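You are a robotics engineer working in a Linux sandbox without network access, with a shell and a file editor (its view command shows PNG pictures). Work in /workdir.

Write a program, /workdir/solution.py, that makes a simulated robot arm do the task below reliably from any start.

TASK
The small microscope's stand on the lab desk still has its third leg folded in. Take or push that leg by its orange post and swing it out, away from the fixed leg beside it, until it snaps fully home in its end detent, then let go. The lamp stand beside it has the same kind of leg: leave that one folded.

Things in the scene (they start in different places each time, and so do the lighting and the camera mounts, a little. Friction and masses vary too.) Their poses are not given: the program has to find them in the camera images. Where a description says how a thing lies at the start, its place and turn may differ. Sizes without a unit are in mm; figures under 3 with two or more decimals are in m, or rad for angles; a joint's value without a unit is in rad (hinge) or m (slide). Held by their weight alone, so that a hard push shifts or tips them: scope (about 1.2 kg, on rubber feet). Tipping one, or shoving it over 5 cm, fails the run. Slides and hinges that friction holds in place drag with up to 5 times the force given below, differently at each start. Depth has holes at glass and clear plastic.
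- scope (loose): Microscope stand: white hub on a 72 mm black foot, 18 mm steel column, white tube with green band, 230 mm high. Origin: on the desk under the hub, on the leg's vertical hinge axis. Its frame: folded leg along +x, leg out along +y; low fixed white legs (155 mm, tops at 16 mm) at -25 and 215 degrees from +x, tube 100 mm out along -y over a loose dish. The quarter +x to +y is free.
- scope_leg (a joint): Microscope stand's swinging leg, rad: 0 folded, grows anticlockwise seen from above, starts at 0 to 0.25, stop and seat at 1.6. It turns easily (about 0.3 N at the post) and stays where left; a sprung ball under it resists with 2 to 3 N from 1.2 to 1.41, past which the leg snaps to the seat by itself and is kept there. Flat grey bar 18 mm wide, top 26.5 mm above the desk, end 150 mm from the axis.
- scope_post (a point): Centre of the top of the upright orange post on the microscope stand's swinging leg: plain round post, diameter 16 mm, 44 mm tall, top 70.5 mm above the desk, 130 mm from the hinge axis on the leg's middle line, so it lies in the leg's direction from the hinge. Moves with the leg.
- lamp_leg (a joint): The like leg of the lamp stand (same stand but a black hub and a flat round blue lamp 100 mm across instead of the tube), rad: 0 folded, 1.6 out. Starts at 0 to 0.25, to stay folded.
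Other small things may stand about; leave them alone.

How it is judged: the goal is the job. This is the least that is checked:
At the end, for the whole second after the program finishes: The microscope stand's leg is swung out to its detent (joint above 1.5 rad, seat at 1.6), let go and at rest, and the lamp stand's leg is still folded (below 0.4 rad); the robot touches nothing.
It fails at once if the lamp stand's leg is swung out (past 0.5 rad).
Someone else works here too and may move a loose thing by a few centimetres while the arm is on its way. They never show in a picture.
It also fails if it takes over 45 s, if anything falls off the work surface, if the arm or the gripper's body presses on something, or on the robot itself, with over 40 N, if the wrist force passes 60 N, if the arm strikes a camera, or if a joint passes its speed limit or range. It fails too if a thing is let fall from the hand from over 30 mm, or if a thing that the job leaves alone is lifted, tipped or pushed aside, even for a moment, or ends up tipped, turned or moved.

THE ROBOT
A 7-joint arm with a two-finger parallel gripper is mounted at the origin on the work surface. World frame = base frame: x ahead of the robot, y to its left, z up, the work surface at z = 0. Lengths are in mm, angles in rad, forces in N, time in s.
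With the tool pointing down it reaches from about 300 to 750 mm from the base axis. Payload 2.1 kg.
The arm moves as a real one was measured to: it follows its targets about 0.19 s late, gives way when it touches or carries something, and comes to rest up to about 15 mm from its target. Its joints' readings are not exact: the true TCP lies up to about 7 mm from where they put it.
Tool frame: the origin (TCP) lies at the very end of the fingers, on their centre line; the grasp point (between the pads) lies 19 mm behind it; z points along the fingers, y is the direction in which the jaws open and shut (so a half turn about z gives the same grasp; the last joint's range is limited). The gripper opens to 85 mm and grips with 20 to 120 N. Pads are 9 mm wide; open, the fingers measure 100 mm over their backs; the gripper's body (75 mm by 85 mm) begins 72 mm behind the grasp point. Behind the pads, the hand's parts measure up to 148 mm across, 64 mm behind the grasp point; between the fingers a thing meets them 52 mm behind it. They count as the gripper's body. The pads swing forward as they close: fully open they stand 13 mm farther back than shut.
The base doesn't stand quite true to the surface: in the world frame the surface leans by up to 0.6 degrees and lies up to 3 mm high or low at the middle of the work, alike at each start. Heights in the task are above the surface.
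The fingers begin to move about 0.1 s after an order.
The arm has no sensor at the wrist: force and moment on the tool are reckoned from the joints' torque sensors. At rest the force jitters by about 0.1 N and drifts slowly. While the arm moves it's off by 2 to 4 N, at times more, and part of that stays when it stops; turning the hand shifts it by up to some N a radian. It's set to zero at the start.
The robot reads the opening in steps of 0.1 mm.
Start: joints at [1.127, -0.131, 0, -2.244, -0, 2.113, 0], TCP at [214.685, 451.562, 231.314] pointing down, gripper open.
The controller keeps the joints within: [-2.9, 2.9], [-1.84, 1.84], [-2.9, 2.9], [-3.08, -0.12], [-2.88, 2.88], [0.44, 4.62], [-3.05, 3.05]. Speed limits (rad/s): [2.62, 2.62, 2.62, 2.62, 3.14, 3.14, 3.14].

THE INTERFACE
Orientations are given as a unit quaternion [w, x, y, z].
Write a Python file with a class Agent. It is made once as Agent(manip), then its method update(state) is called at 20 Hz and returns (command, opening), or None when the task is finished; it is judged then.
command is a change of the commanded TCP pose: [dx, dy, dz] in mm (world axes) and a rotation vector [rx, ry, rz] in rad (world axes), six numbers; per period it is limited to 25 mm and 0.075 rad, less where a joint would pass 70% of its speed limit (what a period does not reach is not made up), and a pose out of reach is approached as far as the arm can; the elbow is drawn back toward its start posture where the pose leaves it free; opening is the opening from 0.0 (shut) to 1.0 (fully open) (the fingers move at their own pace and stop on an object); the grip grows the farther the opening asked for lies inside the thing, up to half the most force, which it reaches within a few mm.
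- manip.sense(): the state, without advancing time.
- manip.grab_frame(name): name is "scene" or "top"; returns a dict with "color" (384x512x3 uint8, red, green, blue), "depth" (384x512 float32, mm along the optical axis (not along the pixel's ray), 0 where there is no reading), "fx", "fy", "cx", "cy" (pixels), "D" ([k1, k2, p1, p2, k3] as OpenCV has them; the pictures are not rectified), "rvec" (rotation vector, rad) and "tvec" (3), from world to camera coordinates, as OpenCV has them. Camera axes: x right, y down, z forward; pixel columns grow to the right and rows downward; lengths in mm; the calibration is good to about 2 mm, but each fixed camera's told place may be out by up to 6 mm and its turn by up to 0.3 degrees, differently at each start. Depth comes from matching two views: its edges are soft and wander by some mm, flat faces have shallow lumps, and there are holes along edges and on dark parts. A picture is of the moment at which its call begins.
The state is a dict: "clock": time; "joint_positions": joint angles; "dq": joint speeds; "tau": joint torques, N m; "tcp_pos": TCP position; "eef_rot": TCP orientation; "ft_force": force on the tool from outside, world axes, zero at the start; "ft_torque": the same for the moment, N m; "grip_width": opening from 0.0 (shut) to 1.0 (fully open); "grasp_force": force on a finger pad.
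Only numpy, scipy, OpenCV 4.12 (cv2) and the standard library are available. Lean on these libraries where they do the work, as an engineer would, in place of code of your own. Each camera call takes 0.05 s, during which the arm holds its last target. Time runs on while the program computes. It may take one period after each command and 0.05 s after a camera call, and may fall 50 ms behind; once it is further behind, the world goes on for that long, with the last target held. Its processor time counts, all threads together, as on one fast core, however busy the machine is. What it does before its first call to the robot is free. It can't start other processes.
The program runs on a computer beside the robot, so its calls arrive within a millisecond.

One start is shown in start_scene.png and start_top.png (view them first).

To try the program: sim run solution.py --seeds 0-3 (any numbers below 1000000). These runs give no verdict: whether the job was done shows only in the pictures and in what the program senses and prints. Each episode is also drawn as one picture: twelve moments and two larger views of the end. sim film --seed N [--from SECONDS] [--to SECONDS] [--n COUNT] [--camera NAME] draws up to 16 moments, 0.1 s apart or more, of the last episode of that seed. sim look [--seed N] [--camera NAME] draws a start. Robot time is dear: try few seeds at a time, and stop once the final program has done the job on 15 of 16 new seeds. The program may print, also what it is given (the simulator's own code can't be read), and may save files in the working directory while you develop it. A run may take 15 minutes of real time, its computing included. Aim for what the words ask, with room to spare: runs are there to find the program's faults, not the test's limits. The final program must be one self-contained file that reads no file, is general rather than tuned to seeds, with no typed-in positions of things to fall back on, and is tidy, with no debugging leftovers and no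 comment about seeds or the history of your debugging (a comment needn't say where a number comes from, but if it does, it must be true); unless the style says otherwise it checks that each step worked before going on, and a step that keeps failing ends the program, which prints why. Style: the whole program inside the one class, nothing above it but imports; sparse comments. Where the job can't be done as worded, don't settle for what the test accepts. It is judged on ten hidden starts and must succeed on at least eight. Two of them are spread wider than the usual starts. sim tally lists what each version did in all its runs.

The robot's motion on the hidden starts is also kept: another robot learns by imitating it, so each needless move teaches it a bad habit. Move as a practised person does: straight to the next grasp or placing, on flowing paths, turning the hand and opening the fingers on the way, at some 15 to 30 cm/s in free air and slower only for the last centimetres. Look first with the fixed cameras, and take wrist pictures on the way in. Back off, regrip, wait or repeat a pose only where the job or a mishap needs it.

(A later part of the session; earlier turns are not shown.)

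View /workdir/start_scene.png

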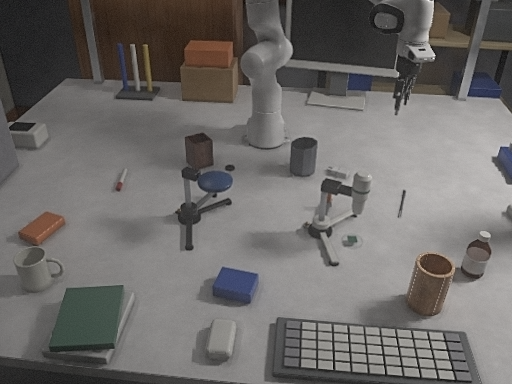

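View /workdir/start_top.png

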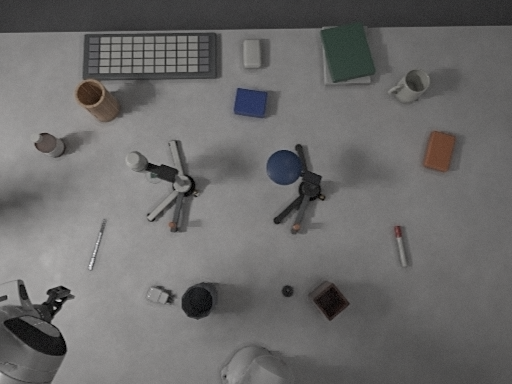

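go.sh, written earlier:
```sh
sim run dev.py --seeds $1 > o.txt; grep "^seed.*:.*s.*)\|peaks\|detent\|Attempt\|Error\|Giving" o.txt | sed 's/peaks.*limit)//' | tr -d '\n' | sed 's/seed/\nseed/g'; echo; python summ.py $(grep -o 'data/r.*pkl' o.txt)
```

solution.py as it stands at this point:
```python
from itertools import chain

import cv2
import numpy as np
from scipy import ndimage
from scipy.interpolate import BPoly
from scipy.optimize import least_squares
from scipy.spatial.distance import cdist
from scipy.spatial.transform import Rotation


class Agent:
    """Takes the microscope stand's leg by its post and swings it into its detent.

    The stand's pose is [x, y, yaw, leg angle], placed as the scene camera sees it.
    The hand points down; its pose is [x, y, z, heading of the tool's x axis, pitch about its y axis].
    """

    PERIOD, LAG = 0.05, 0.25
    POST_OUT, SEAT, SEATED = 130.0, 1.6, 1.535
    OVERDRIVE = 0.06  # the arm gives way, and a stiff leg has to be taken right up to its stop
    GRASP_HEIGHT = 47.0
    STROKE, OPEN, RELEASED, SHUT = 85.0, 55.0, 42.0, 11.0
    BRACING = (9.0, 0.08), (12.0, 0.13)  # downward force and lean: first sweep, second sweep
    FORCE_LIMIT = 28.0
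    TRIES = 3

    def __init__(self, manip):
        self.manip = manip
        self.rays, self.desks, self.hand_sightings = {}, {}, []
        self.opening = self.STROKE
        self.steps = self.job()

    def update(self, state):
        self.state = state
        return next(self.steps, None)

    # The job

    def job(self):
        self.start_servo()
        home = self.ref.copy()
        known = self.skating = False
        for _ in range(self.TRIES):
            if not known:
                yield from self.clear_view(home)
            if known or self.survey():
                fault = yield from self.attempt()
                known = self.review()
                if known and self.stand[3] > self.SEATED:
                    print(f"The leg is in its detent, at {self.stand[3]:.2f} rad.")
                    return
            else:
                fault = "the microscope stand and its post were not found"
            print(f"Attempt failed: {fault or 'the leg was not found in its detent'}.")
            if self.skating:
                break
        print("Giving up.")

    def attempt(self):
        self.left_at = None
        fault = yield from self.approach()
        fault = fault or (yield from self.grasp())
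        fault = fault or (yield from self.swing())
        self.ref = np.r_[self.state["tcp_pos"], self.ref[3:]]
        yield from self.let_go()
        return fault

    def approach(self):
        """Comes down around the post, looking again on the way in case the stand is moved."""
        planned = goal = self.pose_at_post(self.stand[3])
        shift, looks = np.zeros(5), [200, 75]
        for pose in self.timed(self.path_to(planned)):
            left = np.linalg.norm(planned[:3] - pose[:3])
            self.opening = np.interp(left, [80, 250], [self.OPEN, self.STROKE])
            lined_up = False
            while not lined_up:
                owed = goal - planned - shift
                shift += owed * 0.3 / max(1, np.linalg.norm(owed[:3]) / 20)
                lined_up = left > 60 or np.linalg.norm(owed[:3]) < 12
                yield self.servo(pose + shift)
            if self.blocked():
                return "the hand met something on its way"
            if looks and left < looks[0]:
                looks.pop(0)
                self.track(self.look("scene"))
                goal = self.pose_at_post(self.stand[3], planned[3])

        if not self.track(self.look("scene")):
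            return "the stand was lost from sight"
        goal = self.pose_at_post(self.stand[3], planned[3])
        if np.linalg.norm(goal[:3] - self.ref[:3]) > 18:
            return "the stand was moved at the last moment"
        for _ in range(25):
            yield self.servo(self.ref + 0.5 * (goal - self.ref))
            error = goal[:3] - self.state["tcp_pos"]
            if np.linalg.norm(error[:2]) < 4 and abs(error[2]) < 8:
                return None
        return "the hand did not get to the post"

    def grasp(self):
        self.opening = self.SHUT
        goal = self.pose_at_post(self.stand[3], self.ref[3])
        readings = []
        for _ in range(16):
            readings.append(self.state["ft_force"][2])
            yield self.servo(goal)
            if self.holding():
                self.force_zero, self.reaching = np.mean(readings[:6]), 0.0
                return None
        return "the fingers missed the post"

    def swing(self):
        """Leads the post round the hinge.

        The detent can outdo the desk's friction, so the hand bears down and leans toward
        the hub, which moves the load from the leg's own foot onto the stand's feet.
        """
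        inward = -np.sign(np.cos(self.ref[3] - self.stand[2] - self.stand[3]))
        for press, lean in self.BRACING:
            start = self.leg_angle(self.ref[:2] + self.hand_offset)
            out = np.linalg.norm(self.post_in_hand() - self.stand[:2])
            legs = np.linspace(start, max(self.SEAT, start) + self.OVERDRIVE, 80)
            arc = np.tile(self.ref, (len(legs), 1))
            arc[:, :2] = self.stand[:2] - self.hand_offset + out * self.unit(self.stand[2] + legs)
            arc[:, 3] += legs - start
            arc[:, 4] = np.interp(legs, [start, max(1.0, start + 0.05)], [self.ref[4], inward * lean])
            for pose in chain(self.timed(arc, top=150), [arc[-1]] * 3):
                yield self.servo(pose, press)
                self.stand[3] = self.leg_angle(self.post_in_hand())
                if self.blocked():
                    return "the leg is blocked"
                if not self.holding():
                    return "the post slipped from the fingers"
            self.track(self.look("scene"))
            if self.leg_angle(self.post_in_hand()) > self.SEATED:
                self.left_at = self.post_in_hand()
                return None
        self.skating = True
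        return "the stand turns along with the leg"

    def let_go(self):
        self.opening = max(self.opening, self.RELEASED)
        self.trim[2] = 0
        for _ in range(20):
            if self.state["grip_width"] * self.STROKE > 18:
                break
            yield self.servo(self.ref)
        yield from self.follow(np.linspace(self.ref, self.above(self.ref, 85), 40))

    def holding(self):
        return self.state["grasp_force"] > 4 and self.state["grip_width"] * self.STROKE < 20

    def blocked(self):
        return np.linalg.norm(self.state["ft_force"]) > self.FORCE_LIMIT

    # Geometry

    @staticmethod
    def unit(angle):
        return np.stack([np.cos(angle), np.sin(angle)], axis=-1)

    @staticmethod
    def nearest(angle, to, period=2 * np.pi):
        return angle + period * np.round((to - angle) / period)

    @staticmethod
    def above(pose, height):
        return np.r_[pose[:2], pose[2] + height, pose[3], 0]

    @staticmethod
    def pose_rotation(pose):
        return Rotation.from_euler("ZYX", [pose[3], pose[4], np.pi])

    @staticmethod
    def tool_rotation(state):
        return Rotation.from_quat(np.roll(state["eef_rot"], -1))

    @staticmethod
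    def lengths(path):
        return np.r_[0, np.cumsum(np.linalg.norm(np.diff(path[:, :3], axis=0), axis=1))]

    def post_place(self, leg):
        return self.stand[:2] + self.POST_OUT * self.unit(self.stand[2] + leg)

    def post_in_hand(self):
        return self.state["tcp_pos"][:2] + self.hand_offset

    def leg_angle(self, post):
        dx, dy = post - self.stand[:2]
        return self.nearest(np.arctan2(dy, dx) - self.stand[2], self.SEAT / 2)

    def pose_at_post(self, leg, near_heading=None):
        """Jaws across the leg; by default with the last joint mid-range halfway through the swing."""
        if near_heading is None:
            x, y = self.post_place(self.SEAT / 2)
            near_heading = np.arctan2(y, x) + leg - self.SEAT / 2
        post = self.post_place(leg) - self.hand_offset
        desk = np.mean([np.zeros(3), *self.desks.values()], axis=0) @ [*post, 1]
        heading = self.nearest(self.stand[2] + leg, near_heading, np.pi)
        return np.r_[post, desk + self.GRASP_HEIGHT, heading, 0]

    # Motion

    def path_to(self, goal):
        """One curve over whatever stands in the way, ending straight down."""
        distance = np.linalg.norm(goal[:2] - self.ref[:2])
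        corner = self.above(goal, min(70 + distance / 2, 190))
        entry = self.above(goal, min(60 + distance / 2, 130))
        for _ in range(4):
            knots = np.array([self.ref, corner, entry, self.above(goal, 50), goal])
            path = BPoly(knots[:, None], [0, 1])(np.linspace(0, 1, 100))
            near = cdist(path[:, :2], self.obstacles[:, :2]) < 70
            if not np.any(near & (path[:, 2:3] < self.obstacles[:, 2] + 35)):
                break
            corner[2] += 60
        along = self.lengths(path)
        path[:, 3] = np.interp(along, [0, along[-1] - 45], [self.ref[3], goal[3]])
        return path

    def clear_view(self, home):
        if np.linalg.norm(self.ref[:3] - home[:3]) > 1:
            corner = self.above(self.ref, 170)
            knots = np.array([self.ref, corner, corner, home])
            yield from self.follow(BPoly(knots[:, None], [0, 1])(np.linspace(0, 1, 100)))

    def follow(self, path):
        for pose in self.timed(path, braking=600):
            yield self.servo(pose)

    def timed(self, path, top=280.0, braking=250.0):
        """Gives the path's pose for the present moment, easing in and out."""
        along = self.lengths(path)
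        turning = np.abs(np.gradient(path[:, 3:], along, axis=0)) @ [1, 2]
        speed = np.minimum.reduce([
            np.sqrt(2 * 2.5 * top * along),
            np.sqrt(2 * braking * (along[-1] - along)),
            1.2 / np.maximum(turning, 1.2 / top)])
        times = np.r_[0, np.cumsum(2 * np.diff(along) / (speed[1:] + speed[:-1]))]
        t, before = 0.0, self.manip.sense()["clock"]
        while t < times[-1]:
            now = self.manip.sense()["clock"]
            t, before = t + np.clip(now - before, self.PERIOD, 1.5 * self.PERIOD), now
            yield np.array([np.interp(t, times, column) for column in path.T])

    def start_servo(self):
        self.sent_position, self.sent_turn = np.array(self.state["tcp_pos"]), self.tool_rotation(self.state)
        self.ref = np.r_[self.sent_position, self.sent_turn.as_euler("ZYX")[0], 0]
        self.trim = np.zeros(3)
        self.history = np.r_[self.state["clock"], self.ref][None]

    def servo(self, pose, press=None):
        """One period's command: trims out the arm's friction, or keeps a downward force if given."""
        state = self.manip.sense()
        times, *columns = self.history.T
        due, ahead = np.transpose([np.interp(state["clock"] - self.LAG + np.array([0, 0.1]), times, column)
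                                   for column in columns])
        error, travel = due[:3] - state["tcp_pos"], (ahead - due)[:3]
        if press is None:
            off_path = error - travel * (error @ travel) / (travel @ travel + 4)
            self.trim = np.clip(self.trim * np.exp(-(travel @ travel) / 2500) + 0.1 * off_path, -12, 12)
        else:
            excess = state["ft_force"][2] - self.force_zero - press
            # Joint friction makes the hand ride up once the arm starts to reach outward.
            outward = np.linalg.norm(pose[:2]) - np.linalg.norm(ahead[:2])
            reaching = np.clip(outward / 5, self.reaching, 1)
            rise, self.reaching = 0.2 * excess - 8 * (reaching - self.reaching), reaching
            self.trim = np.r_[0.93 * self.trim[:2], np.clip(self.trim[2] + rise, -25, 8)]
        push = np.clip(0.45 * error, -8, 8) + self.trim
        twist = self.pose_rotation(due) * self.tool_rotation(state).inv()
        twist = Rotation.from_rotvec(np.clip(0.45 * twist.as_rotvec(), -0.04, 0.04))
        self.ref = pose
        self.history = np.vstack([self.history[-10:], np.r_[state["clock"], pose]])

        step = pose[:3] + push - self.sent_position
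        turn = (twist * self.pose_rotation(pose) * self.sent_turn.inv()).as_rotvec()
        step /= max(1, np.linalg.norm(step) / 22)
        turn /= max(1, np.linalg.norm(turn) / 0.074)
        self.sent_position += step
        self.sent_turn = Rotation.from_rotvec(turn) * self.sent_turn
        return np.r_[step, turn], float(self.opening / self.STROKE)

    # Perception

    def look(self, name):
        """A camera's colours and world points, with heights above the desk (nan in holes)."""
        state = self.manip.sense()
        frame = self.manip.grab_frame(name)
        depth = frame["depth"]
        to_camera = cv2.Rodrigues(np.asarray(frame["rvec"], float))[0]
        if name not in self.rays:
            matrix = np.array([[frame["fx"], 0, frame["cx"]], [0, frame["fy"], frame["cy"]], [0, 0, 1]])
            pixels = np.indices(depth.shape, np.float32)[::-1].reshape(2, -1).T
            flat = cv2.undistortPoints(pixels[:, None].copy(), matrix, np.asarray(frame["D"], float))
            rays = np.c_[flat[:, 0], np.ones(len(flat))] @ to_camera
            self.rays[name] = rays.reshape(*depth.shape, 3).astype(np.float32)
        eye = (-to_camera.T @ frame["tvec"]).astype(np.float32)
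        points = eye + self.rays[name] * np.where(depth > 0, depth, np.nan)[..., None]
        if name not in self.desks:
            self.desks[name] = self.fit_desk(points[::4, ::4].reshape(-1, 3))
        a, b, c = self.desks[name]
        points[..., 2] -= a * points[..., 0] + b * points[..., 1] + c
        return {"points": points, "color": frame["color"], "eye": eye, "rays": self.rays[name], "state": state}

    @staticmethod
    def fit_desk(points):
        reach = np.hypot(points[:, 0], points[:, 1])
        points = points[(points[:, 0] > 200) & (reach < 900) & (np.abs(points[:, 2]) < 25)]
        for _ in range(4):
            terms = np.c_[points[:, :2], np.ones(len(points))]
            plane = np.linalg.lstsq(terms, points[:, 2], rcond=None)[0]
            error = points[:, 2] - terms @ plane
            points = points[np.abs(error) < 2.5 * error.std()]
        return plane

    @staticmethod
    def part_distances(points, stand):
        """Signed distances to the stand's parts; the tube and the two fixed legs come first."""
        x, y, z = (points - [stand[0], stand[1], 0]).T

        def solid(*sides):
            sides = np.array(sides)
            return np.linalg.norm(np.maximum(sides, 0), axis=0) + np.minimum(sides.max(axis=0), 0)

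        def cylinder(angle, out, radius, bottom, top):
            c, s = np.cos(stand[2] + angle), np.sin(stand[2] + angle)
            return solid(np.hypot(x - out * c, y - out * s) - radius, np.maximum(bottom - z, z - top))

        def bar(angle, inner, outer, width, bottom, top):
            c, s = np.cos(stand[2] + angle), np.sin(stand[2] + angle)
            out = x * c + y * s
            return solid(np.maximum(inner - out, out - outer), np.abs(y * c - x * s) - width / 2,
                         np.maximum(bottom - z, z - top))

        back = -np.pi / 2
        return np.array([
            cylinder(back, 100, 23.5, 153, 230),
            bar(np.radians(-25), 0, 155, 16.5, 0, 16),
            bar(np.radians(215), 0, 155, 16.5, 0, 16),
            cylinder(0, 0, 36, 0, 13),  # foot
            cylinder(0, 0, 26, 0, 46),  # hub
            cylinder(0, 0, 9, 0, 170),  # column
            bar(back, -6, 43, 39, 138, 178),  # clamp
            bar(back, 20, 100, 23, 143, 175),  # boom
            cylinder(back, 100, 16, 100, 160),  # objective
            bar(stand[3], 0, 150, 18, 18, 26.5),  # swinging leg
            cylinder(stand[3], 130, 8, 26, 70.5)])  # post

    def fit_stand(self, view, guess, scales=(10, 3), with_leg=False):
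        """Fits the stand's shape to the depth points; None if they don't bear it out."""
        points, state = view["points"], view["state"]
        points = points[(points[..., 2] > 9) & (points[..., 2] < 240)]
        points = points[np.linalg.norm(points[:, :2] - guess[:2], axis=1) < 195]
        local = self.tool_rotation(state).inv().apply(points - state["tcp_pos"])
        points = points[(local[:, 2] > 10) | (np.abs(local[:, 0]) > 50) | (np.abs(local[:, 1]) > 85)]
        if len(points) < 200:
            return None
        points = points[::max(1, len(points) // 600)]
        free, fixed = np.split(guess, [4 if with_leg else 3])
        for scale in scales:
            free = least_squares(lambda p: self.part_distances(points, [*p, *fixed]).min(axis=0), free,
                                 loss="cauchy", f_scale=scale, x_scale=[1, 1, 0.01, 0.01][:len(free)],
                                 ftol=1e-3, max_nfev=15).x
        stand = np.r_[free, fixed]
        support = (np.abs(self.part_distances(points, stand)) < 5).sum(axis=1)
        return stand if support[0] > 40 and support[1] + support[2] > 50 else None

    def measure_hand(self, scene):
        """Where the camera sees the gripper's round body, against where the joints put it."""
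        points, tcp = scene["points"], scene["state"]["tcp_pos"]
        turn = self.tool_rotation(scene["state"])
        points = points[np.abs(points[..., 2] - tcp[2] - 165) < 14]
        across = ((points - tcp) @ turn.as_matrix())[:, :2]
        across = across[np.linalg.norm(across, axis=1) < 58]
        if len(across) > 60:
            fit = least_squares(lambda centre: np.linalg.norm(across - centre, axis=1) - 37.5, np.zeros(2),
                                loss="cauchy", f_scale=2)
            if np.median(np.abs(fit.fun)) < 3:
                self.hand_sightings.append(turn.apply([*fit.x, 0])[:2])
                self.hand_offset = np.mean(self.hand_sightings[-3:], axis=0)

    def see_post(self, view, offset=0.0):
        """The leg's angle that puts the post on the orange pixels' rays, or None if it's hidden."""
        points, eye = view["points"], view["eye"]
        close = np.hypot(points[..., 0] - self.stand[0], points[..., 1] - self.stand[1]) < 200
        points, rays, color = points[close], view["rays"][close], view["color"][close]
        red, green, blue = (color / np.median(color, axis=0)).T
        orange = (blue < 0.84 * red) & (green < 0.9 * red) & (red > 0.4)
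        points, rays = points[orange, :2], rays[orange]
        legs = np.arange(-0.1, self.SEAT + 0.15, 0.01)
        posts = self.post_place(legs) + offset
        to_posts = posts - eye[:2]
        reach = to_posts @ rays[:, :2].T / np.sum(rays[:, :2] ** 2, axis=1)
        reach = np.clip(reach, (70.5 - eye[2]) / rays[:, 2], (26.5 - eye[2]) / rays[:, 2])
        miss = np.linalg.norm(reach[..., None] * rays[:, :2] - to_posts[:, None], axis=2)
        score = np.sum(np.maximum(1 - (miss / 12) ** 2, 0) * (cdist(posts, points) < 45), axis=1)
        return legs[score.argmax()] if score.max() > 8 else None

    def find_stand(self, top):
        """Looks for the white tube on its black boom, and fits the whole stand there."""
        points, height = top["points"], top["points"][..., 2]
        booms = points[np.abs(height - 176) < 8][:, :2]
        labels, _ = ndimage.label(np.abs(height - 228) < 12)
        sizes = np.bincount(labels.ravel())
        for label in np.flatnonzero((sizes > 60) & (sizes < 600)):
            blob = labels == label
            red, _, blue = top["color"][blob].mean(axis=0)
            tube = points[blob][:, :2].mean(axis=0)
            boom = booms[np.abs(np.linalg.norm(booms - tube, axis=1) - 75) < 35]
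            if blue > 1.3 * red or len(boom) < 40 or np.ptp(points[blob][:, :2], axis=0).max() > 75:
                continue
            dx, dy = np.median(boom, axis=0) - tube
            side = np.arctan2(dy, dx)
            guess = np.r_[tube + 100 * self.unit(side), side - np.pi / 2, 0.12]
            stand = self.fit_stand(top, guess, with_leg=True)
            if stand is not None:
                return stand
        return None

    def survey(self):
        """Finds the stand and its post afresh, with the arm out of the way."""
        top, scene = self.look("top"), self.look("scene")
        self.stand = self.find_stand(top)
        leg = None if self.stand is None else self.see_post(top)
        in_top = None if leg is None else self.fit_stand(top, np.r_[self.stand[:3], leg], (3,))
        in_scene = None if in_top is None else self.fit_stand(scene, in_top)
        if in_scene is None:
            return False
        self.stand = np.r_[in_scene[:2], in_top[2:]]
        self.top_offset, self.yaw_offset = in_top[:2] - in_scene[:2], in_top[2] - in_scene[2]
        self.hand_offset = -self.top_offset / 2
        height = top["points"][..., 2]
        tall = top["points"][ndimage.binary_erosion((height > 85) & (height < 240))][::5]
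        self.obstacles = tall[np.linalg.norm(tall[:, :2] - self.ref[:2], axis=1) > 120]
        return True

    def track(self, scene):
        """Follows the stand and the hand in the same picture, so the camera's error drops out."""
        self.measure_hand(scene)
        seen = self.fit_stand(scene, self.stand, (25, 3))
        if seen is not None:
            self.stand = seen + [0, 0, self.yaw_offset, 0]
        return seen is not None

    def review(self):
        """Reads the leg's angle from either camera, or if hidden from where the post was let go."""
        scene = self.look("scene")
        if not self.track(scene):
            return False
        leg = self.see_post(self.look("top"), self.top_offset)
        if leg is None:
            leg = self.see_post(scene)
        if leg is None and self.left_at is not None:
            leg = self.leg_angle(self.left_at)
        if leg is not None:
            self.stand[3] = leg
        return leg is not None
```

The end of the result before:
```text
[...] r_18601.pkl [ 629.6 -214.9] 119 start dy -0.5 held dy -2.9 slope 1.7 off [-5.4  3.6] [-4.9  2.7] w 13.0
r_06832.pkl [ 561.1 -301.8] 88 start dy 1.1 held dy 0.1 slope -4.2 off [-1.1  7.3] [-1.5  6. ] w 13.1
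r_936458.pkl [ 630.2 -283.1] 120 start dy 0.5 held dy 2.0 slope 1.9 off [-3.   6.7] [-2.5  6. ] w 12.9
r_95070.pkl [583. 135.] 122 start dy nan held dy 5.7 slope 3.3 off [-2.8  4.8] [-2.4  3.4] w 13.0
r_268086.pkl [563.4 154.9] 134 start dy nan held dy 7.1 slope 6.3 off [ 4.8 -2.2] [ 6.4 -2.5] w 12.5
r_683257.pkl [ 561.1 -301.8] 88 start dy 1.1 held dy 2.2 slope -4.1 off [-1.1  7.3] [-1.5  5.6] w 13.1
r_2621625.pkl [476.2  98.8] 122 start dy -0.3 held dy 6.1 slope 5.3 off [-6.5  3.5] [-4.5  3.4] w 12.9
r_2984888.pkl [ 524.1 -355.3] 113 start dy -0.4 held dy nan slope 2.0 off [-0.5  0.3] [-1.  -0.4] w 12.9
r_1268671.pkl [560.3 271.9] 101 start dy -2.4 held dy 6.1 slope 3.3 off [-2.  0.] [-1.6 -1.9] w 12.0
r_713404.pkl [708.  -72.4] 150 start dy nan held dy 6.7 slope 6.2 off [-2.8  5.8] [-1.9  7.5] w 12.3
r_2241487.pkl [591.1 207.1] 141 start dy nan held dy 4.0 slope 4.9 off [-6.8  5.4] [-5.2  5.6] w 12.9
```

```bash
cd /workdir; python - <<'E'
s=open('solution.py').read()
def rep(a,b):
    global s
    assert a in s,a
    s=s.replace(a,b)
rep("        self.left_at = None\n","        self.touched, self.left_at = False, None\n")
rep("        self.opening = self.SHUT\n","        self.opening, self.touched = self.SHUT, True\n")
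rep("        return leg is not None\n","        return leg is not None or not self.touched\n")
rep('''        fault = fault or (yield from self.swing())
        self.ref = np.r_[self.state["tcp_pos"], self.ref[3:]]
''','''        fault = fault or (yield from self.swing())
''')
rep("        self.trim[2] = 0\n",'''        self.ref = np.r_[self.state["tcp_pos"], self.ref[3:]]\n        self.trim[2] = 0\n''')
rep("support[1] + support[2] > 50","support[1] + support[2] > 40")
rep('''        return {"points": points, "color": frame["color"], "eye": eye, "rays": self.rays[name], "state": state}''','''        return dict(points=points, color=frame["color"], eye=eye, rays=self.rays[name], state=state)''')
rep('at {self.stand[3]:.2f} rad.','measured at {self.stand[3]:.2f} rad.')
open('solution.py','w').write(s)
E
cat solution.py
```

```text
from itertools import chain

import cv2
import numpy as np
from scipy import ndimage
from scipy.interpolate import BPoly
from scipy.optimize import least_squares
from scipy.spatial.distance import cdist
from scipy.spatial.transform import Rotation


class Agent:
    """Takes the microscope stand's leg by its post and swings it into its detent.

    The stand's pose is [x, y, yaw, leg angle], placed as the scene camera sees it.
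    The hand points down; its pose is [x, y, z, heading of the tool's x axis, pitch about its y axis].
    """

    PERIOD, LAG = 0.05, 0.25
    POST_OUT, SEAT, SEATED = 130.0, 1.6, 1.535
    OVERDRIVE = 0.06  # the arm gives way, and a stiff leg has to be taken right up to its stop
    GRASP_HEIGHT = 47.0
    STROKE, OPEN, RELEASED, SHUT = 85.0, 55.0, 42.0, 11.0
    BRACING = (9.0, 0.08), (12.0, 0.13)  # downward force and lean: first sweep, second sweep
    FORCE_LIMIT = 28.0
    TRIES = 3

    def __init__(self, manip):
        self.manip = manip
        self.rays, self.desks, self.hand_sightings = {}, {}, []
        self.opening = self.STROKE
        self.steps = self.job()

    def update(self, state):
        self.state = state
        return next(self.steps, None)

    # The job

    def job(self):
        self.start_servo()
        home = self.ref.copy()
        known = self.skating = False
        for _ in range(self.TRIES):
            if not known:
                yield from self.clear_view(home)
            if known or self.survey():
                fault = yield from self.attempt()
                known = self.review()
                if known and self.stand[3] > self.SEATED:
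                    print(f"The leg is in its detent, measured at {self.stand[3]:.2f} rad.")
                    return
            else:
                fault = "the microscope stand and its post were not found"
            print(f"Attempt failed: {fault or 'the leg was not found in its detent'}.")
            if self.skating:
                break
        print("Giving up.")

    def attempt(self):
        self.touched, self.left_at = False, None
        fault = yield from self.approach()
        fault = fault or (yield from self.grasp())
        fault = fault or (yield from self.swing())
        yield from self.let_go()
        return fault

    def approach(self):
        """Comes down around the post, looking again on the way in case the stand is moved."""
        planned = goal = self.pose_at_post(self.stand[3])
        shift, looks = np.zeros(5), [200, 75]
        for pose in self.timed(self.path_to(planned)):
            left = np.linalg.norm(planned[:3] - pose[:3])
            self.opening = np.interp(left, [80, 250], [self.OPEN, self.STROKE])
            lined_up = False
            while not lined_up:
                owed = goal - planned - shift
                shift += owed * 0.3 / max(1, np.linalg.norm(owed[:3]) / 20)
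                lined_up = left > 60 or np.linalg.norm(owed[:3]) < 12
                yield self.servo(pose + shift)
            if self.blocked():
                return "the hand met something on its way"
            if looks and left < looks[0]:
                looks.pop(0)
                self.track(self.look("scene"))
                goal = self.pose_at_post(self.stand[3], planned[3])

        if not self.track(self.look("scene")):
            return "the stand was lost from sight"
        goal = self.pose_at_post(self.stand[3], planned[3])
        if np.linalg.norm(goal[:3] - self.ref[:3]) > 18:
            return "the stand was moved at the last moment"
        for _ in range(25):
            yield self.servo(self.ref + 0.5 * (goal - self.ref))
            error = goal[:3] - self.state["tcp_pos"]
            if np.linalg.norm(error[:2]) < 4 and abs(error[2]) < 8:
                return None
        return "the hand did not get to the post"

    def grasp(self):
        self.opening, self.touched = self.SHUT, True
        goal = self.pose_at_post(self.stand[3], self.ref[3])
        readings = []
        for _ in range(16):
            readings.append(self.state["ft_force"][2])
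            yield self.servo(goal)
            if self.holding():
                self.force_zero, self.reaching = np.mean(readings[:6]), 0.0
                return None
        return "the fingers missed the post"

    def swing(self):
        """Leads the post round the hinge.

        The detent can outdo the desk's friction, so the hand bears down and leans toward
        the hub, which moves the load from the leg's own foot onto the stand's feet.
        """
        inward = -np.sign(np.cos(self.ref[3] - self.stand[2] - self.stand[3]))
        for press, lean in self.BRACING:
            start = self.leg_angle(self.ref[:2] + self.hand_offset)
            out = np.linalg.norm(self.post_in_hand() - self.stand[:2])
            legs = np.linspace(start, max(self.SEAT, start) + self.OVERDRIVE, 80)
            arc = np.tile(self.ref, (len(legs), 1))
            arc[:, :2] = self.stand[:2] - self.hand_offset + out * self.unit(self.stand[2] + legs)
            arc[:, 3] += legs - start
            arc[:, 4] = np.interp(legs, [start, max(1.0, start + 0.05)], [self.ref[4], inward * lean])
            for pose in chain(self.timed(arc, top=150), [arc[-1]] * 3):
                yield self.servo(pose, press)
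                self.stand[3] = self.leg_angle(self.post_in_hand())
                if self.blocked():
                    return "the leg is blocked"
                if not self.holding():
                    return "the post slipped from the fingers"
            self.track(self.look("scene"))
            if self.leg_angle(self.post_in_hand()) > self.SEATED:
                self.left_at = self.post_in_hand()
                return None
        self.skating = True
        return "the stand turns along with the leg"

    def let_go(self):
        self.opening = max(self.opening, self.RELEASED)
        self.ref = np.r_[self.state["tcp_pos"], self.ref[3:]]
        self.trim[2] = 0
        for _ in range(20):
            if self.state["grip_width"] * self.STROKE > 18:
                break
            yield self.servo(self.ref)
        yield from self.follow(np.linspace(self.ref, self.above(self.ref, 85), 40))

    def holding(self):
        return self.state["grasp_force"] > 4 and self.state["grip_width"] * self.STROKE < 20

    def blocked(self):
        return np.linalg.norm(self.state["ft_force"]) > self.FORCE_LIMIT

    # Geometry

    @staticmethod
    def unit(angle):
        return np.stack([np.cos(angle), np.sin(angle)], axis=-1)

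    @staticmethod
    def nearest(angle, to, period=2 * np.pi):
        return angle + period * np.round((to - angle) / period)

    @staticmethod
    def above(pose, height):
        return np.r_[pose[:2], pose[2] + height, pose[3], 0]

    @staticmethod
    def pose_rotation(pose):
        return Rotation.from_euler("ZYX", [pose[3], pose[4], np.pi])

    @staticmethod
    def tool_rotation(state):
        return Rotation.from_quat(np.roll(state["eef_rot"], -1))

    @staticmethod
    def lengths(path):
        return np.r_[0, np.cumsum(np.linalg.norm(np.diff(path[:, :3], axis=0), axis=1))]

    def post_place(self, leg):
        return self.stand[:2] + self.POST_OUT * self.unit(self.stand[2] + leg)

    def post_in_hand(self):
        return self.state["tcp_pos"][:2] + self.hand_offset

    def leg_angle(self, post):
        dx, dy = post - self.stand[:2]
        return self.nearest(np.arctan2(dy, dx) - self.stand[2], self.SEAT / 2)

    def pose_at_post(self, leg, near_heading=None):
        """Jaws across the leg; by default with the last joint mid-range halfway through the swing."""
        if near_heading is None:
            x, y = self.post_place(self.SEAT / 2)
            near_heading = np.arctan2(y, x) + leg - self.SEAT / 2
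        post = self.post_place(leg) - self.hand_offset
        desk = np.mean([np.zeros(3), *self.desks.values()], axis=0) @ [*post, 1]
        heading = self.nearest(self.stand[2] + leg, near_heading, np.pi)
        return np.r_[post, desk + self.GRASP_HEIGHT, heading, 0]

    # Motion

    def path_to(self, goal):
        """One curve over whatever stands in the way, ending straight down."""
        distance = np.linalg.norm(goal[:2] - self.ref[:2])
        corner = self.above(goal, min(70 + distance / 2, 190))
        entry = self.above(goal, min(60 + distance / 2, 130))
        for _ in range(4):
            knots = np.array([self.ref, corner, entry, self.above(goal, 50), goal])
            path = BPoly(knots[:, None], [0, 1])(np.linspace(0, 1, 100))
            near = cdist(path[:, :2], self.obstacles[:, :2]) < 70
            if not np.any(near & (path[:, 2:3] < self.obstacles[:, 2] + 35)):
                break
            corner[2] += 60
        along = self.lengths(path)
        path[:, 3] = np.interp(along, [0, along[-1] - 45], [self.ref[3], goal[3]])
        return path

    def clear_view(self, home):
        if np.linalg.norm(self.ref[:3] - home[:3]) > 1:
            corner = self.above(self.ref, 170)
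            knots = np.array([self.ref, corner, corner, home])
            yield from self.follow(BPoly(knots[:, None], [0, 1])(np.linspace(0, 1, 100)))

    def follow(self, path):
        for pose in self.timed(path, braking=600):
            yield self.servo(pose)

    def timed(self, path, top=280.0, braking=250.0):
        """Gives the path's pose for the present moment, easing in and out."""
        along = self.lengths(path)
        turning = np.abs(np.gradient(path[:, 3:], along, axis=0)) @ [1, 2]
        speed = np.minimum.reduce([
            np.sqrt(2 * 2.5 * top * along),
            np.sqrt(2 * braking * (along[-1] - along)),
            1.2 / np.maximum(turning, 1.2 / top)])
        times = np.r_[0, np.cumsum(2 * np.diff(along) / (speed[1:] + speed[:-1]))]
        t, before = 0.0, self.manip.sense()["clock"]
        while t < times[-1]:
            now = self.manip.sense()["clock"]
            t, before = t + np.clip(now - before, self.PERIOD, 1.5 * self.PERIOD), now
            yield np.array([np.interp(t, times, column) for column in path.T])

    def start_servo(self):
        self.sent_position, self.sent_turn = np.array(self.state["tcp_pos"]), self.tool_rotation(self.state)
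        self.ref = np.r_[self.sent_position, self.sent_turn.as_euler("ZYX")[0], 0]
        self.trim = np.zeros(3)
        self.history = np.r_[self.state["clock"], self.ref][None]

    def servo(self, pose, press=None):
        """One period's command: trims out the arm's friction, or keeps a downward force if given."""
        state = self.manip.sense()
        times, *columns = self.history.T
        due, ahead = np.transpose([np.interp(state["clock"] - self.LAG + np.array([0, 0.1]), times, column)
                                   for column in columns])
        error, travel = due[:3] - state["tcp_pos"], (ahead - due)[:3]
        if press is None:
            off_path = error - travel * (error @ travel) / (travel @ travel + 4)
            self.trim = np.clip(self.trim * np.exp(-(travel @ travel) / 2500) + 0.1 * off_path, -12, 12)
        else:
            excess = state["ft_force"][2] - self.force_zero - press
            # Joint friction makes the hand ride up once the arm starts to reach outward.
            outward = np.linalg.norm(pose[:2]) - np.linalg.norm(ahead[:2])
            reaching = np.clip(outward / 5, self.reaching, 1)
            rise, self.reaching = 0.2 * excess - 8 * (reaching - self.reaching), reaching
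            self.trim = np.r_[0.93 * self.trim[:2], np.clip(self.trim[2] + rise, -25, 8)]
        push = np.clip(0.45 * error, -8, 8) + self.trim
        twist = self.pose_rotation(due) * self.tool_rotation(state).inv()
        twist = Rotation.from_rotvec(np.clip(0.45 * twist.as_rotvec(), -0.04, 0.04))
        self.ref = pose
        self.history = np.vstack([self.history[-10:], np.r_[state["clock"], pose]])

        step = pose[:3] + push - self.sent_position
        turn = (twist * self.pose_rotation(pose) * self.sent_turn.inv()).as_rotvec()
        step /= max(1, np.linalg.norm(step) / 22)
        turn /= max(1, np.linalg.norm(turn) / 0.074)
        self.sent_position += step
        self.sent_turn = Rotation.from_rotvec(turn) * self.sent_turn
        return np.r_[step, turn], float(self.opening / self.STROKE)

    # Perception

    def look(self, name):
        """A camera's colours and world points, with heights above the desk (nan in holes)."""
        state = self.manip.sense()
        frame = self.manip.grab_frame(name)
        depth = frame["depth"]
        to_camera = cv2.Rodrigues(np.asarray(frame["rvec"], float))[0]
        if name not in self.rays:
            matrix = np.array([[frame["fx"], 0, frame["cx"]], [0, frame["fy"], frame["cy"]], [0, 0, 1]])
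            pixels = np.indices(depth.shape, np.float32)[::-1].reshape(2, -1).T
            flat = cv2.undistortPoints(pixels[:, None].copy(), matrix, np.asarray(frame["D"], float))
            rays = np.c_[flat[:, 0], np.ones(len(flat))] @ to_camera
            self.rays[name] = rays.reshape(*depth.shape, 3).astype(np.float32)
        eye = (-to_camera.T @ frame["tvec"]).astype(np.float32)
        points = eye + self.rays[name] * np.where(depth > 0, depth, np.nan)[..., None]
        if name not in self.desks:
            self.desks[name] = self.fit_desk(points[::4, ::4].reshape(-1, 3))
        a, b, c = self.desks[name]
        points[..., 2] -= a * points[..., 0] + b * points[..., 1] + c
        return dict(points=points, color=frame["color"], eye=eye, rays=self.rays[name], state=state)

    @staticmethod
    def fit_desk(points):
        reach = np.hypot(points[:, 0], points[:, 1])
        points = points[(points[:, 0] > 200) & (reach < 900) & (np.abs(points[:, 2]) < 25)]
        for _ in range(4):
            terms = np.c_[points[:, :2], np.ones(len(points))]
            plane = np.linalg.lstsq(terms, points[:, 2], rcond=None)[0]
            error = points[:, 2] - terms @ plane
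            points = points[np.abs(error) < 2.5 * error.std()]
        return plane

    @staticmethod
    def part_distances(points, stand):
        """Signed distances to the stand's parts; the tube and the two fixed legs come first."""
        x, y, z = (points - [stand[0], stand[1], 0]).T

        def solid(*sides):
            sides = np.array(sides)
            return np.linalg.norm(np.maximum(sides, 0), axis=0) + np.minimum(sides.max(axis=0), 0)

        def cylinder(angle, out, radius, bottom, top):
            c, s = np.cos(stand[2] + angle), np.sin(stand[2] + angle)
            return solid(np.hypot(x - out * c, y - out * s) - radius, np.maximum(bottom - z, z - top))

        def bar(angle, inner, outer, width, bottom, top):
            c, s = np.cos(stand[2] + angle), np.sin(stand[2] + angle)
            out = x * c + y * s
            return solid(np.maximum(inner - out, out - outer), np.abs(y * c - x * s) - width / 2,
                         np.maximum(bottom - z, z - top))

        back = -np.pi / 2
        return np.array([
            cylinder(back, 100, 23.5, 153, 230),
            bar(np.radians(-25), 0, 155, 16.5, 0, 16),
            bar(np.radians(215), 0, 155, 16.5, 0, 16),
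            cylinder(0, 0, 36, 0, 13),  # foot
            cylinder(0, 0, 26, 0, 46),  # hub
            cylinder(0, 0, 9, 0, 170),  # column
            bar(back, -6, 43, 39, 138, 178),  # clamp
            bar(back, 20, 100, 23, 143, 175),  # boom
            cylinder(back, 100, 16, 100, 160),  # objective
            bar(stand[3], 0, 150, 18, 18, 26.5),  # swinging leg
            cylinder(stand[3], 130, 8, 26, 70.5)])  # post

    def fit_stand(self, view, guess, scales=(10, 3), with_leg=False):
        """Fits the stand's shape to the depth points; None if they don't bear it out."""
        points, state = view["points"], view["state"]
        points = points[(points[..., 2] > 9) & (points[..., 2] < 240)]
        points = points[np.linalg.norm(points[:, :2] - guess[:2], axis=1) < 195]
        local = self.tool_rotation(state).inv().apply(points - state["tcp_pos"])
        points = points[(local[:, 2] > 10) | (np.abs(local[:, 0]) > 50) | (np.abs(local[:, 1]) > 85)]
        if len(points) < 200:
            return None
        points = points[::max(1, len(points) // 600)]
        free, fixed = np.split(guess, [4 if with_leg else 3])
        for scale in scales:
            free = least_squares(lambda p: self.part_distances(points, [*p, *fixed]).min(axis=0), free,
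                                 loss="cauchy", f_scale=scale, x_scale=[1, 1, 0.01, 0.01][:len(free)],
                                 ftol=1e-3, max_nfev=15).x
        stand = np.r_[free, fixed]
        support = (np.abs(self.part_distances(points, stand)) < 5).sum(axis=1)
        return stand if support[0] > 40 and support[1] + support[2] > 40 else None

    def measure_hand(self, scene):
        """Where the camera sees the gripper's round body, against where the joints put it."""
        points, tcp = scene["points"], scene["state"]["tcp_pos"]
        turn = self.tool_rotation(scene["state"])
        points = points[np.abs(points[..., 2] - tcp[2] - 165) < 14]
        across = ((points - tcp) @ turn.as_matrix())[:, :2]
        across = across[np.linalg.norm(across, axis=1) < 58]
        if len(across) > 60:
            fit = least_squares(lambda centre: np.linalg.norm(across - centre, axis=1) - 37.5, np.zeros(2),
                                loss="cauchy", f_scale=2)
            if np.median(np.abs(fit.fun)) < 3:
                self.hand_sightings.append(turn.apply([*fit.x, 0])[:2])
                self.hand_offset = np.mean(self.hand_sightings[-3:], axis=0)

    def see_post(self, view, offset=0.0):
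        """The leg's angle that puts the post on the orange pixels' rays, or None if it's hidden."""
        points, eye = view["points"], view["eye"]
        close = np.hypot(points[..., 0] - self.stand[0], points[..., 1] - self.stand[1]) < 200
        points, rays, color = points[close], view["rays"][close], view["color"][close]
        red, green, blue = (color / np.median(color, axis=0)).T
        orange = (blue < 0.84 * red) & (green < 0.9 * red) & (red > 0.4)
        points, rays = points[orange, :2], rays[orange]
        legs = np.arange(-0.1, self.SEAT + 0.15, 0.01)
        posts = self.post_place(legs) + offset
        to_posts = posts - eye[:2]
        reach = to_posts @ rays[:, :2].T / np.sum(rays[:, :2] ** 2, axis=1)
        reach = np.clip(reach, (70.5 - eye[2]) / rays[:, 2], (26.5 - eye[2]) / rays[:, 2])
        miss = np.linalg.norm(reach[..., None] * rays[:, :2] - to_posts[:, None], axis=2)
        score = np.sum(np.maximum(1 - (miss / 12) ** 2, 0) * (cdist(posts, points) < 45), axis=1)
        return legs[score.argmax()] if score.max() > 8 else None

    def find_stand(self, top):
        """Looks for the white tube on its black boom, and fits the whole stand there."""
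        points, height = top["points"], top["points"][..., 2]
        booms = points[np.abs(height - 176) < 8][:, :2]
        labels, _ = ndimage.label(np.abs(height - 228) < 12)
        sizes = np.bincount(labels.ravel())
        for label in np.flatnonzero((sizes > 60) & (sizes < 600)):
            blob = labels == label
            red, _, blue = top["color"][blob].mean(axis=0)
            tube = points[blob][:, :2].mean(axis=0)
            boom = booms[np.abs(np.linalg.norm(booms - tube, axis=1) - 75) < 35]
            if blue > 1.3 * red or len(boom) < 40 or np.ptp(points[blob][:, :2], axis=0).max() > 75:
                continue
            dx, dy = np.median(boom, axis=0) - tube
            side = np.arctan2(dy, dx)
            guess = np.r_[tube + 100 * self.unit(side), side - np.pi / 2, 0.12]
            stand = self.fit_stand(top, guess, with_leg=True)
            if stand is not None:
                return stand
        return None

    def survey(self):
        """Finds the stand and its post afresh, with the arm out of the way."""
        top, scene = self.look("top"), self.look("scene")
        self.stand = self.find_stand(top)
        leg = None if self.stand is None else self.see_post(top)
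        in_top = None if leg is None else self.fit_stand(top, np.r_[self.stand[:3], leg], (3,))
        in_scene = None if in_top is None else self.fit_stand(scene, in_top)
        if in_scene is None:
            return False
        self.stand = np.r_[in_scene[:2], in_top[2:]]
        self.top_offset, self.yaw_offset = in_top[:2] - in_scene[:2], in_top[2] - in_scene[2]
        self.hand_offset = -self.top_offset / 2
        height = top["points"][..., 2]
        tall = top["points"][ndimage.binary_erosion((height > 85) & (height < 240))][::5]
        self.obstacles = tall[np.linalg.norm(tall[:, :2] - self.ref[:2], axis=1) > 120]
        return True

    def track(self, scene):
        """Follows the stand and the hand in the same picture, so the camera's error drops out."""
        self.measure_hand(scene)
        seen = self.fit_stand(scene, self.stand, (25, 3))
        if seen is not None:
            self.stand = seen + [0, 0, self.yaw_offset, 0]
        return seen is not None

    def review(self):
        """Reads the leg's angle from either camera, or if hidden from where the post was let go."""
        scene = self.look("scene")
        if not self.track(scene):
            return False
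        leg = self.see_post(self.look("top"), self.top_offset)
        if leg is None:
            leg = self.see_post(scene)
        if leg is None and self.left_at is not None:
            leg = self.leg_angle(self.left_at)
        if leg is not None:
            self.stand[3] = leg
        return leg is not None or not self.touched
```

```bash
cd /workdir; sed -i "s/the hub, which moves the load from the leg's own foot onto the stand's feet./the hub to keep the stand planted./" solution.py; sim run solution.py --seeds 1000-1007 | sed 's/peaks.*limit)//' | grep -v "printed:"
```

```text
seed 1000: ran (8.55 s)
  : {'wrist_N': 14.51, 'joint_speed': 0.35}
    The leg is in its detent, measured at 1.61 rad.
seed 1001: ran (7.8 s)
  : {'wrist_N': 13.98, 'joint_speed': 0.39}
    The leg is in its detent, measured at 1.65 rad.
seed 1002: ran (8.6 s)
  : {'wrist_N': 14.66, 'joint_speed': 0.41}
    The leg is in its detent, measured at 1.59 rad.
seed 1003: ran (7.35 s)
  : {'wrist_N': 16.02, 'joint_speed': 0.42}
    The leg is in its detent, measured at 1.63 rad.
seed 1004: ran (7.35 s)
  : {'wrist_N': 14.69, 'joint_speed': 0.4}
    The leg is in its detent, measured at 1.63 rad.
seed 1005: ran (7.45 s)
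  : {'wrist_N': 14.32, 'joint_speed': 0.42}
    The leg is in its detent, measured at 1.63 rad.
seed 1006: ran (8.65 s)
  : {'wrist_N': 13.9, 'joint_speed': 0.4}
    The leg is in its detent, measured at 1.64 rad.
seed 1007: ran (8.05 s)
  : {'wrist_N': 14.79, 'joint_speed': 0.42}
    The leg is in its detent, measured at 1.62 rad.
seed 1000 drawn, picture: /workdir/pics/film_78_1000.png
seed 1001 drawn, picture: /workdir/pics/film_78_1001.png
seed 1002 drawn, picture: /workdir/pics/film_78_1002.png
seed 1003 drawn, picture: /workdir/pics/film_78_1003.png
seed 1004 drawn, picture: /workdir/pics/film_78_1004.png
seed 1005 drawn, picture: /workdir/pics/film_78_1005.png
seed 1006 drawn, picture: /workdir/pics/film_78_1006.png
seed 1007 drawn, picture: /workdir/pics/film_78_1007.png
8 run
```

```bash
cd /workdir; sim run solution.py --seeds 1008-1015 | sed 's/peaks.*limit)//' | grep -v "printed:\|drawn"
python - <<'E'
import cv2,glob,numpy as np
for n,rng in [('a',range(1000,1008)),('b',range(1008,1016))]:
    T=[]
    for s in rng:
        im=cv2.imread(glob.glob(f'pics/*_{s}.png')[0])
        a=cv2.resize(im[:225,:300],(600,450),interpolation=2)[130:370,80:560]; b=im[675:,600:][130:370,80:560].copy()
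        cv2.putText(b,str(s),(5,20),0,.6,(0,255,255),2); T.append(np.hstack([a,b]))
    cv2.imwrite(n+'.png',np.vstack([np.hstack(T[i:i+2]) for i in range(0,8,2)]))
E
```

View /workdir/a.png

View /workdir/b.png

```text
seed 1008: ran (8.8 s)
  : {'wrist_N': 14.31, 'joint_speed': 0.33}
    The leg is in its detent, measured at 1.61 rad.
seed 1009: ran (7.65 s)
  : {'wrist_N': 16.12, 'joint_speed': 0.43}
    The leg is in its detent, measured at 1.63 rad.
seed 1010: ran (8.5 s)
  : {'wrist_N': 14.66, 'joint_speed': 0.35}
    The leg is in its detent, measured at 1.67 rad.
seed 1011: ran (8.35 s)
  : {'wrist_N': 14.96, 'joint_speed': 0.4}
    The leg is in its detent, measured at 1.64 rad.
seed 1012: ran (7.25 s)
  : {'wrist_N': 14.6, 'joint_speed': 0.43}
    The leg is in its detent, measured at 1.61 rad.
seed 1013: ran (7.45 s)
  : {'wrist_N': 15.72, 'joint_speed': 0.39}
    The leg is in its detent, measured at 1.66 rad.
seed 1014: ran (8.6 s)
  : {'wrist_N': 14.34, 'joint_speed': 0.35}
    The leg is in its detent, measured at 1.67 rad.
seed 1015: ran (8.65 s)
  : {'wrist_N': 14.0, 'joint_speed': 0.37}
    The leg is in its detent, measured at 1.61 rad.
8 run
```

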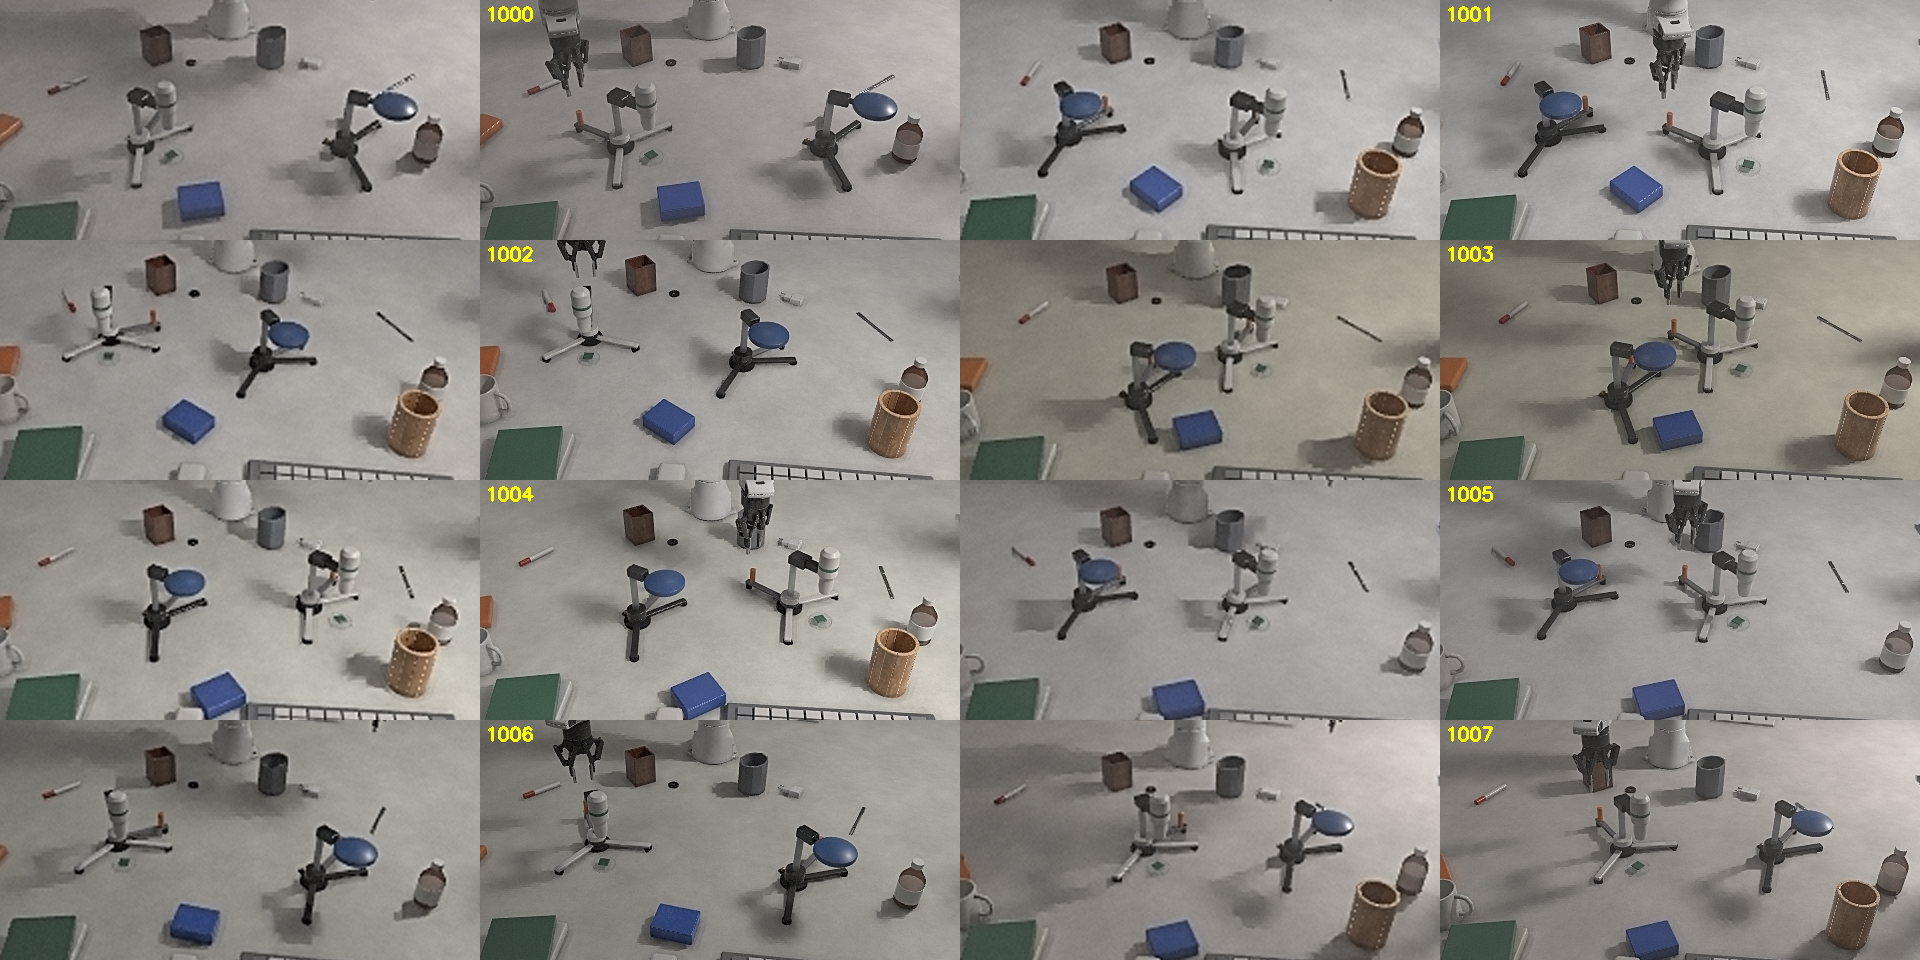

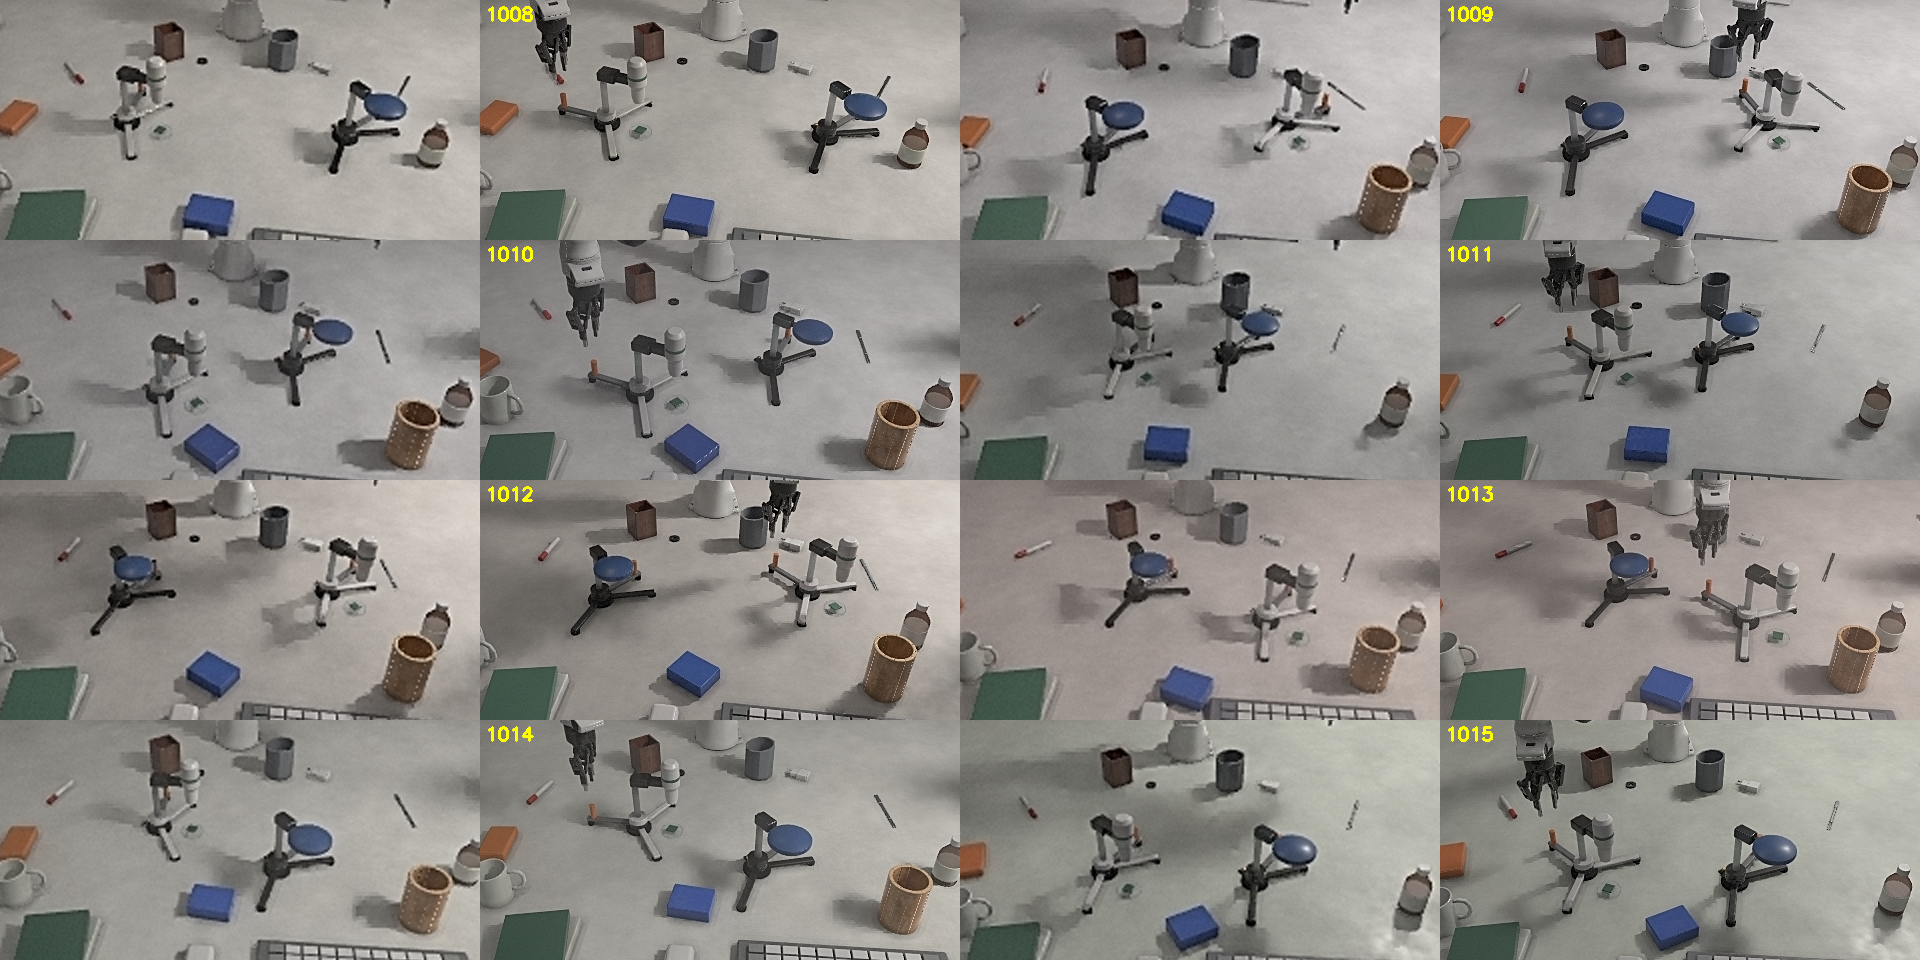

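```bash
cd /workdir; mkdir -p dev; mv bias.py col.py dev.py exp.py geo*.py go.sh grab.py hand.py id2.py ident.py off.py o.txt show.py summ.py sup.py u.py wr.py wrap.txt a.png b.png m_*.png data dev/; rm -rf __pycache__; ls; sim tally | tail -8
```

```text
dev
pics
solution.py
start_scene.png
start_top.png
version 16, dev.py: 1 runs, on seeds 7; peak wrist force 11 N, highest fall 0 mm, largest shift of a thing to be left alone 0 mm
version 17, dev.py: 8 runs, on seeds 12-19; peak wrist force 14 N, highest fall 0 mm, largest shift of a thing to be left alone 0 mm
version 18, dev.py: 5 runs, on seeds 2,7,15,17-18; peak wrist force 16 N, highest fall 0 mm, largest shift of a thing to be left alone 0 mm
version 19, dev.py: 1 runs, on seeds 20; peak wrist force 13 N, highest fall 0 mm, largest shift of a thing to be left alone 0 mm
version 20, dev.py: 1 runs, on seeds 21; peak wrist force 12 N, highest fall 0 mm, largest shift of a thing to be left alone 0 mm
version 21, dev.py: 1 runs, on seeds 22; peak wrist force 18 N, highest fall 0 mm, largest shift of a thing to be left alone 0 mm
version 22, dev.py: 1 runs, on seeds 23; peak wrist force 16 N, highest fall 0 mm, largest shift of a thing to be left alone 0 mm
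version 23, solution.py as it stands: 16 runs, on seeds 1000-1015; peak wrist force 16 N, highest fall 0 mm, largest shift of a thing to be left alone 0 mm
```

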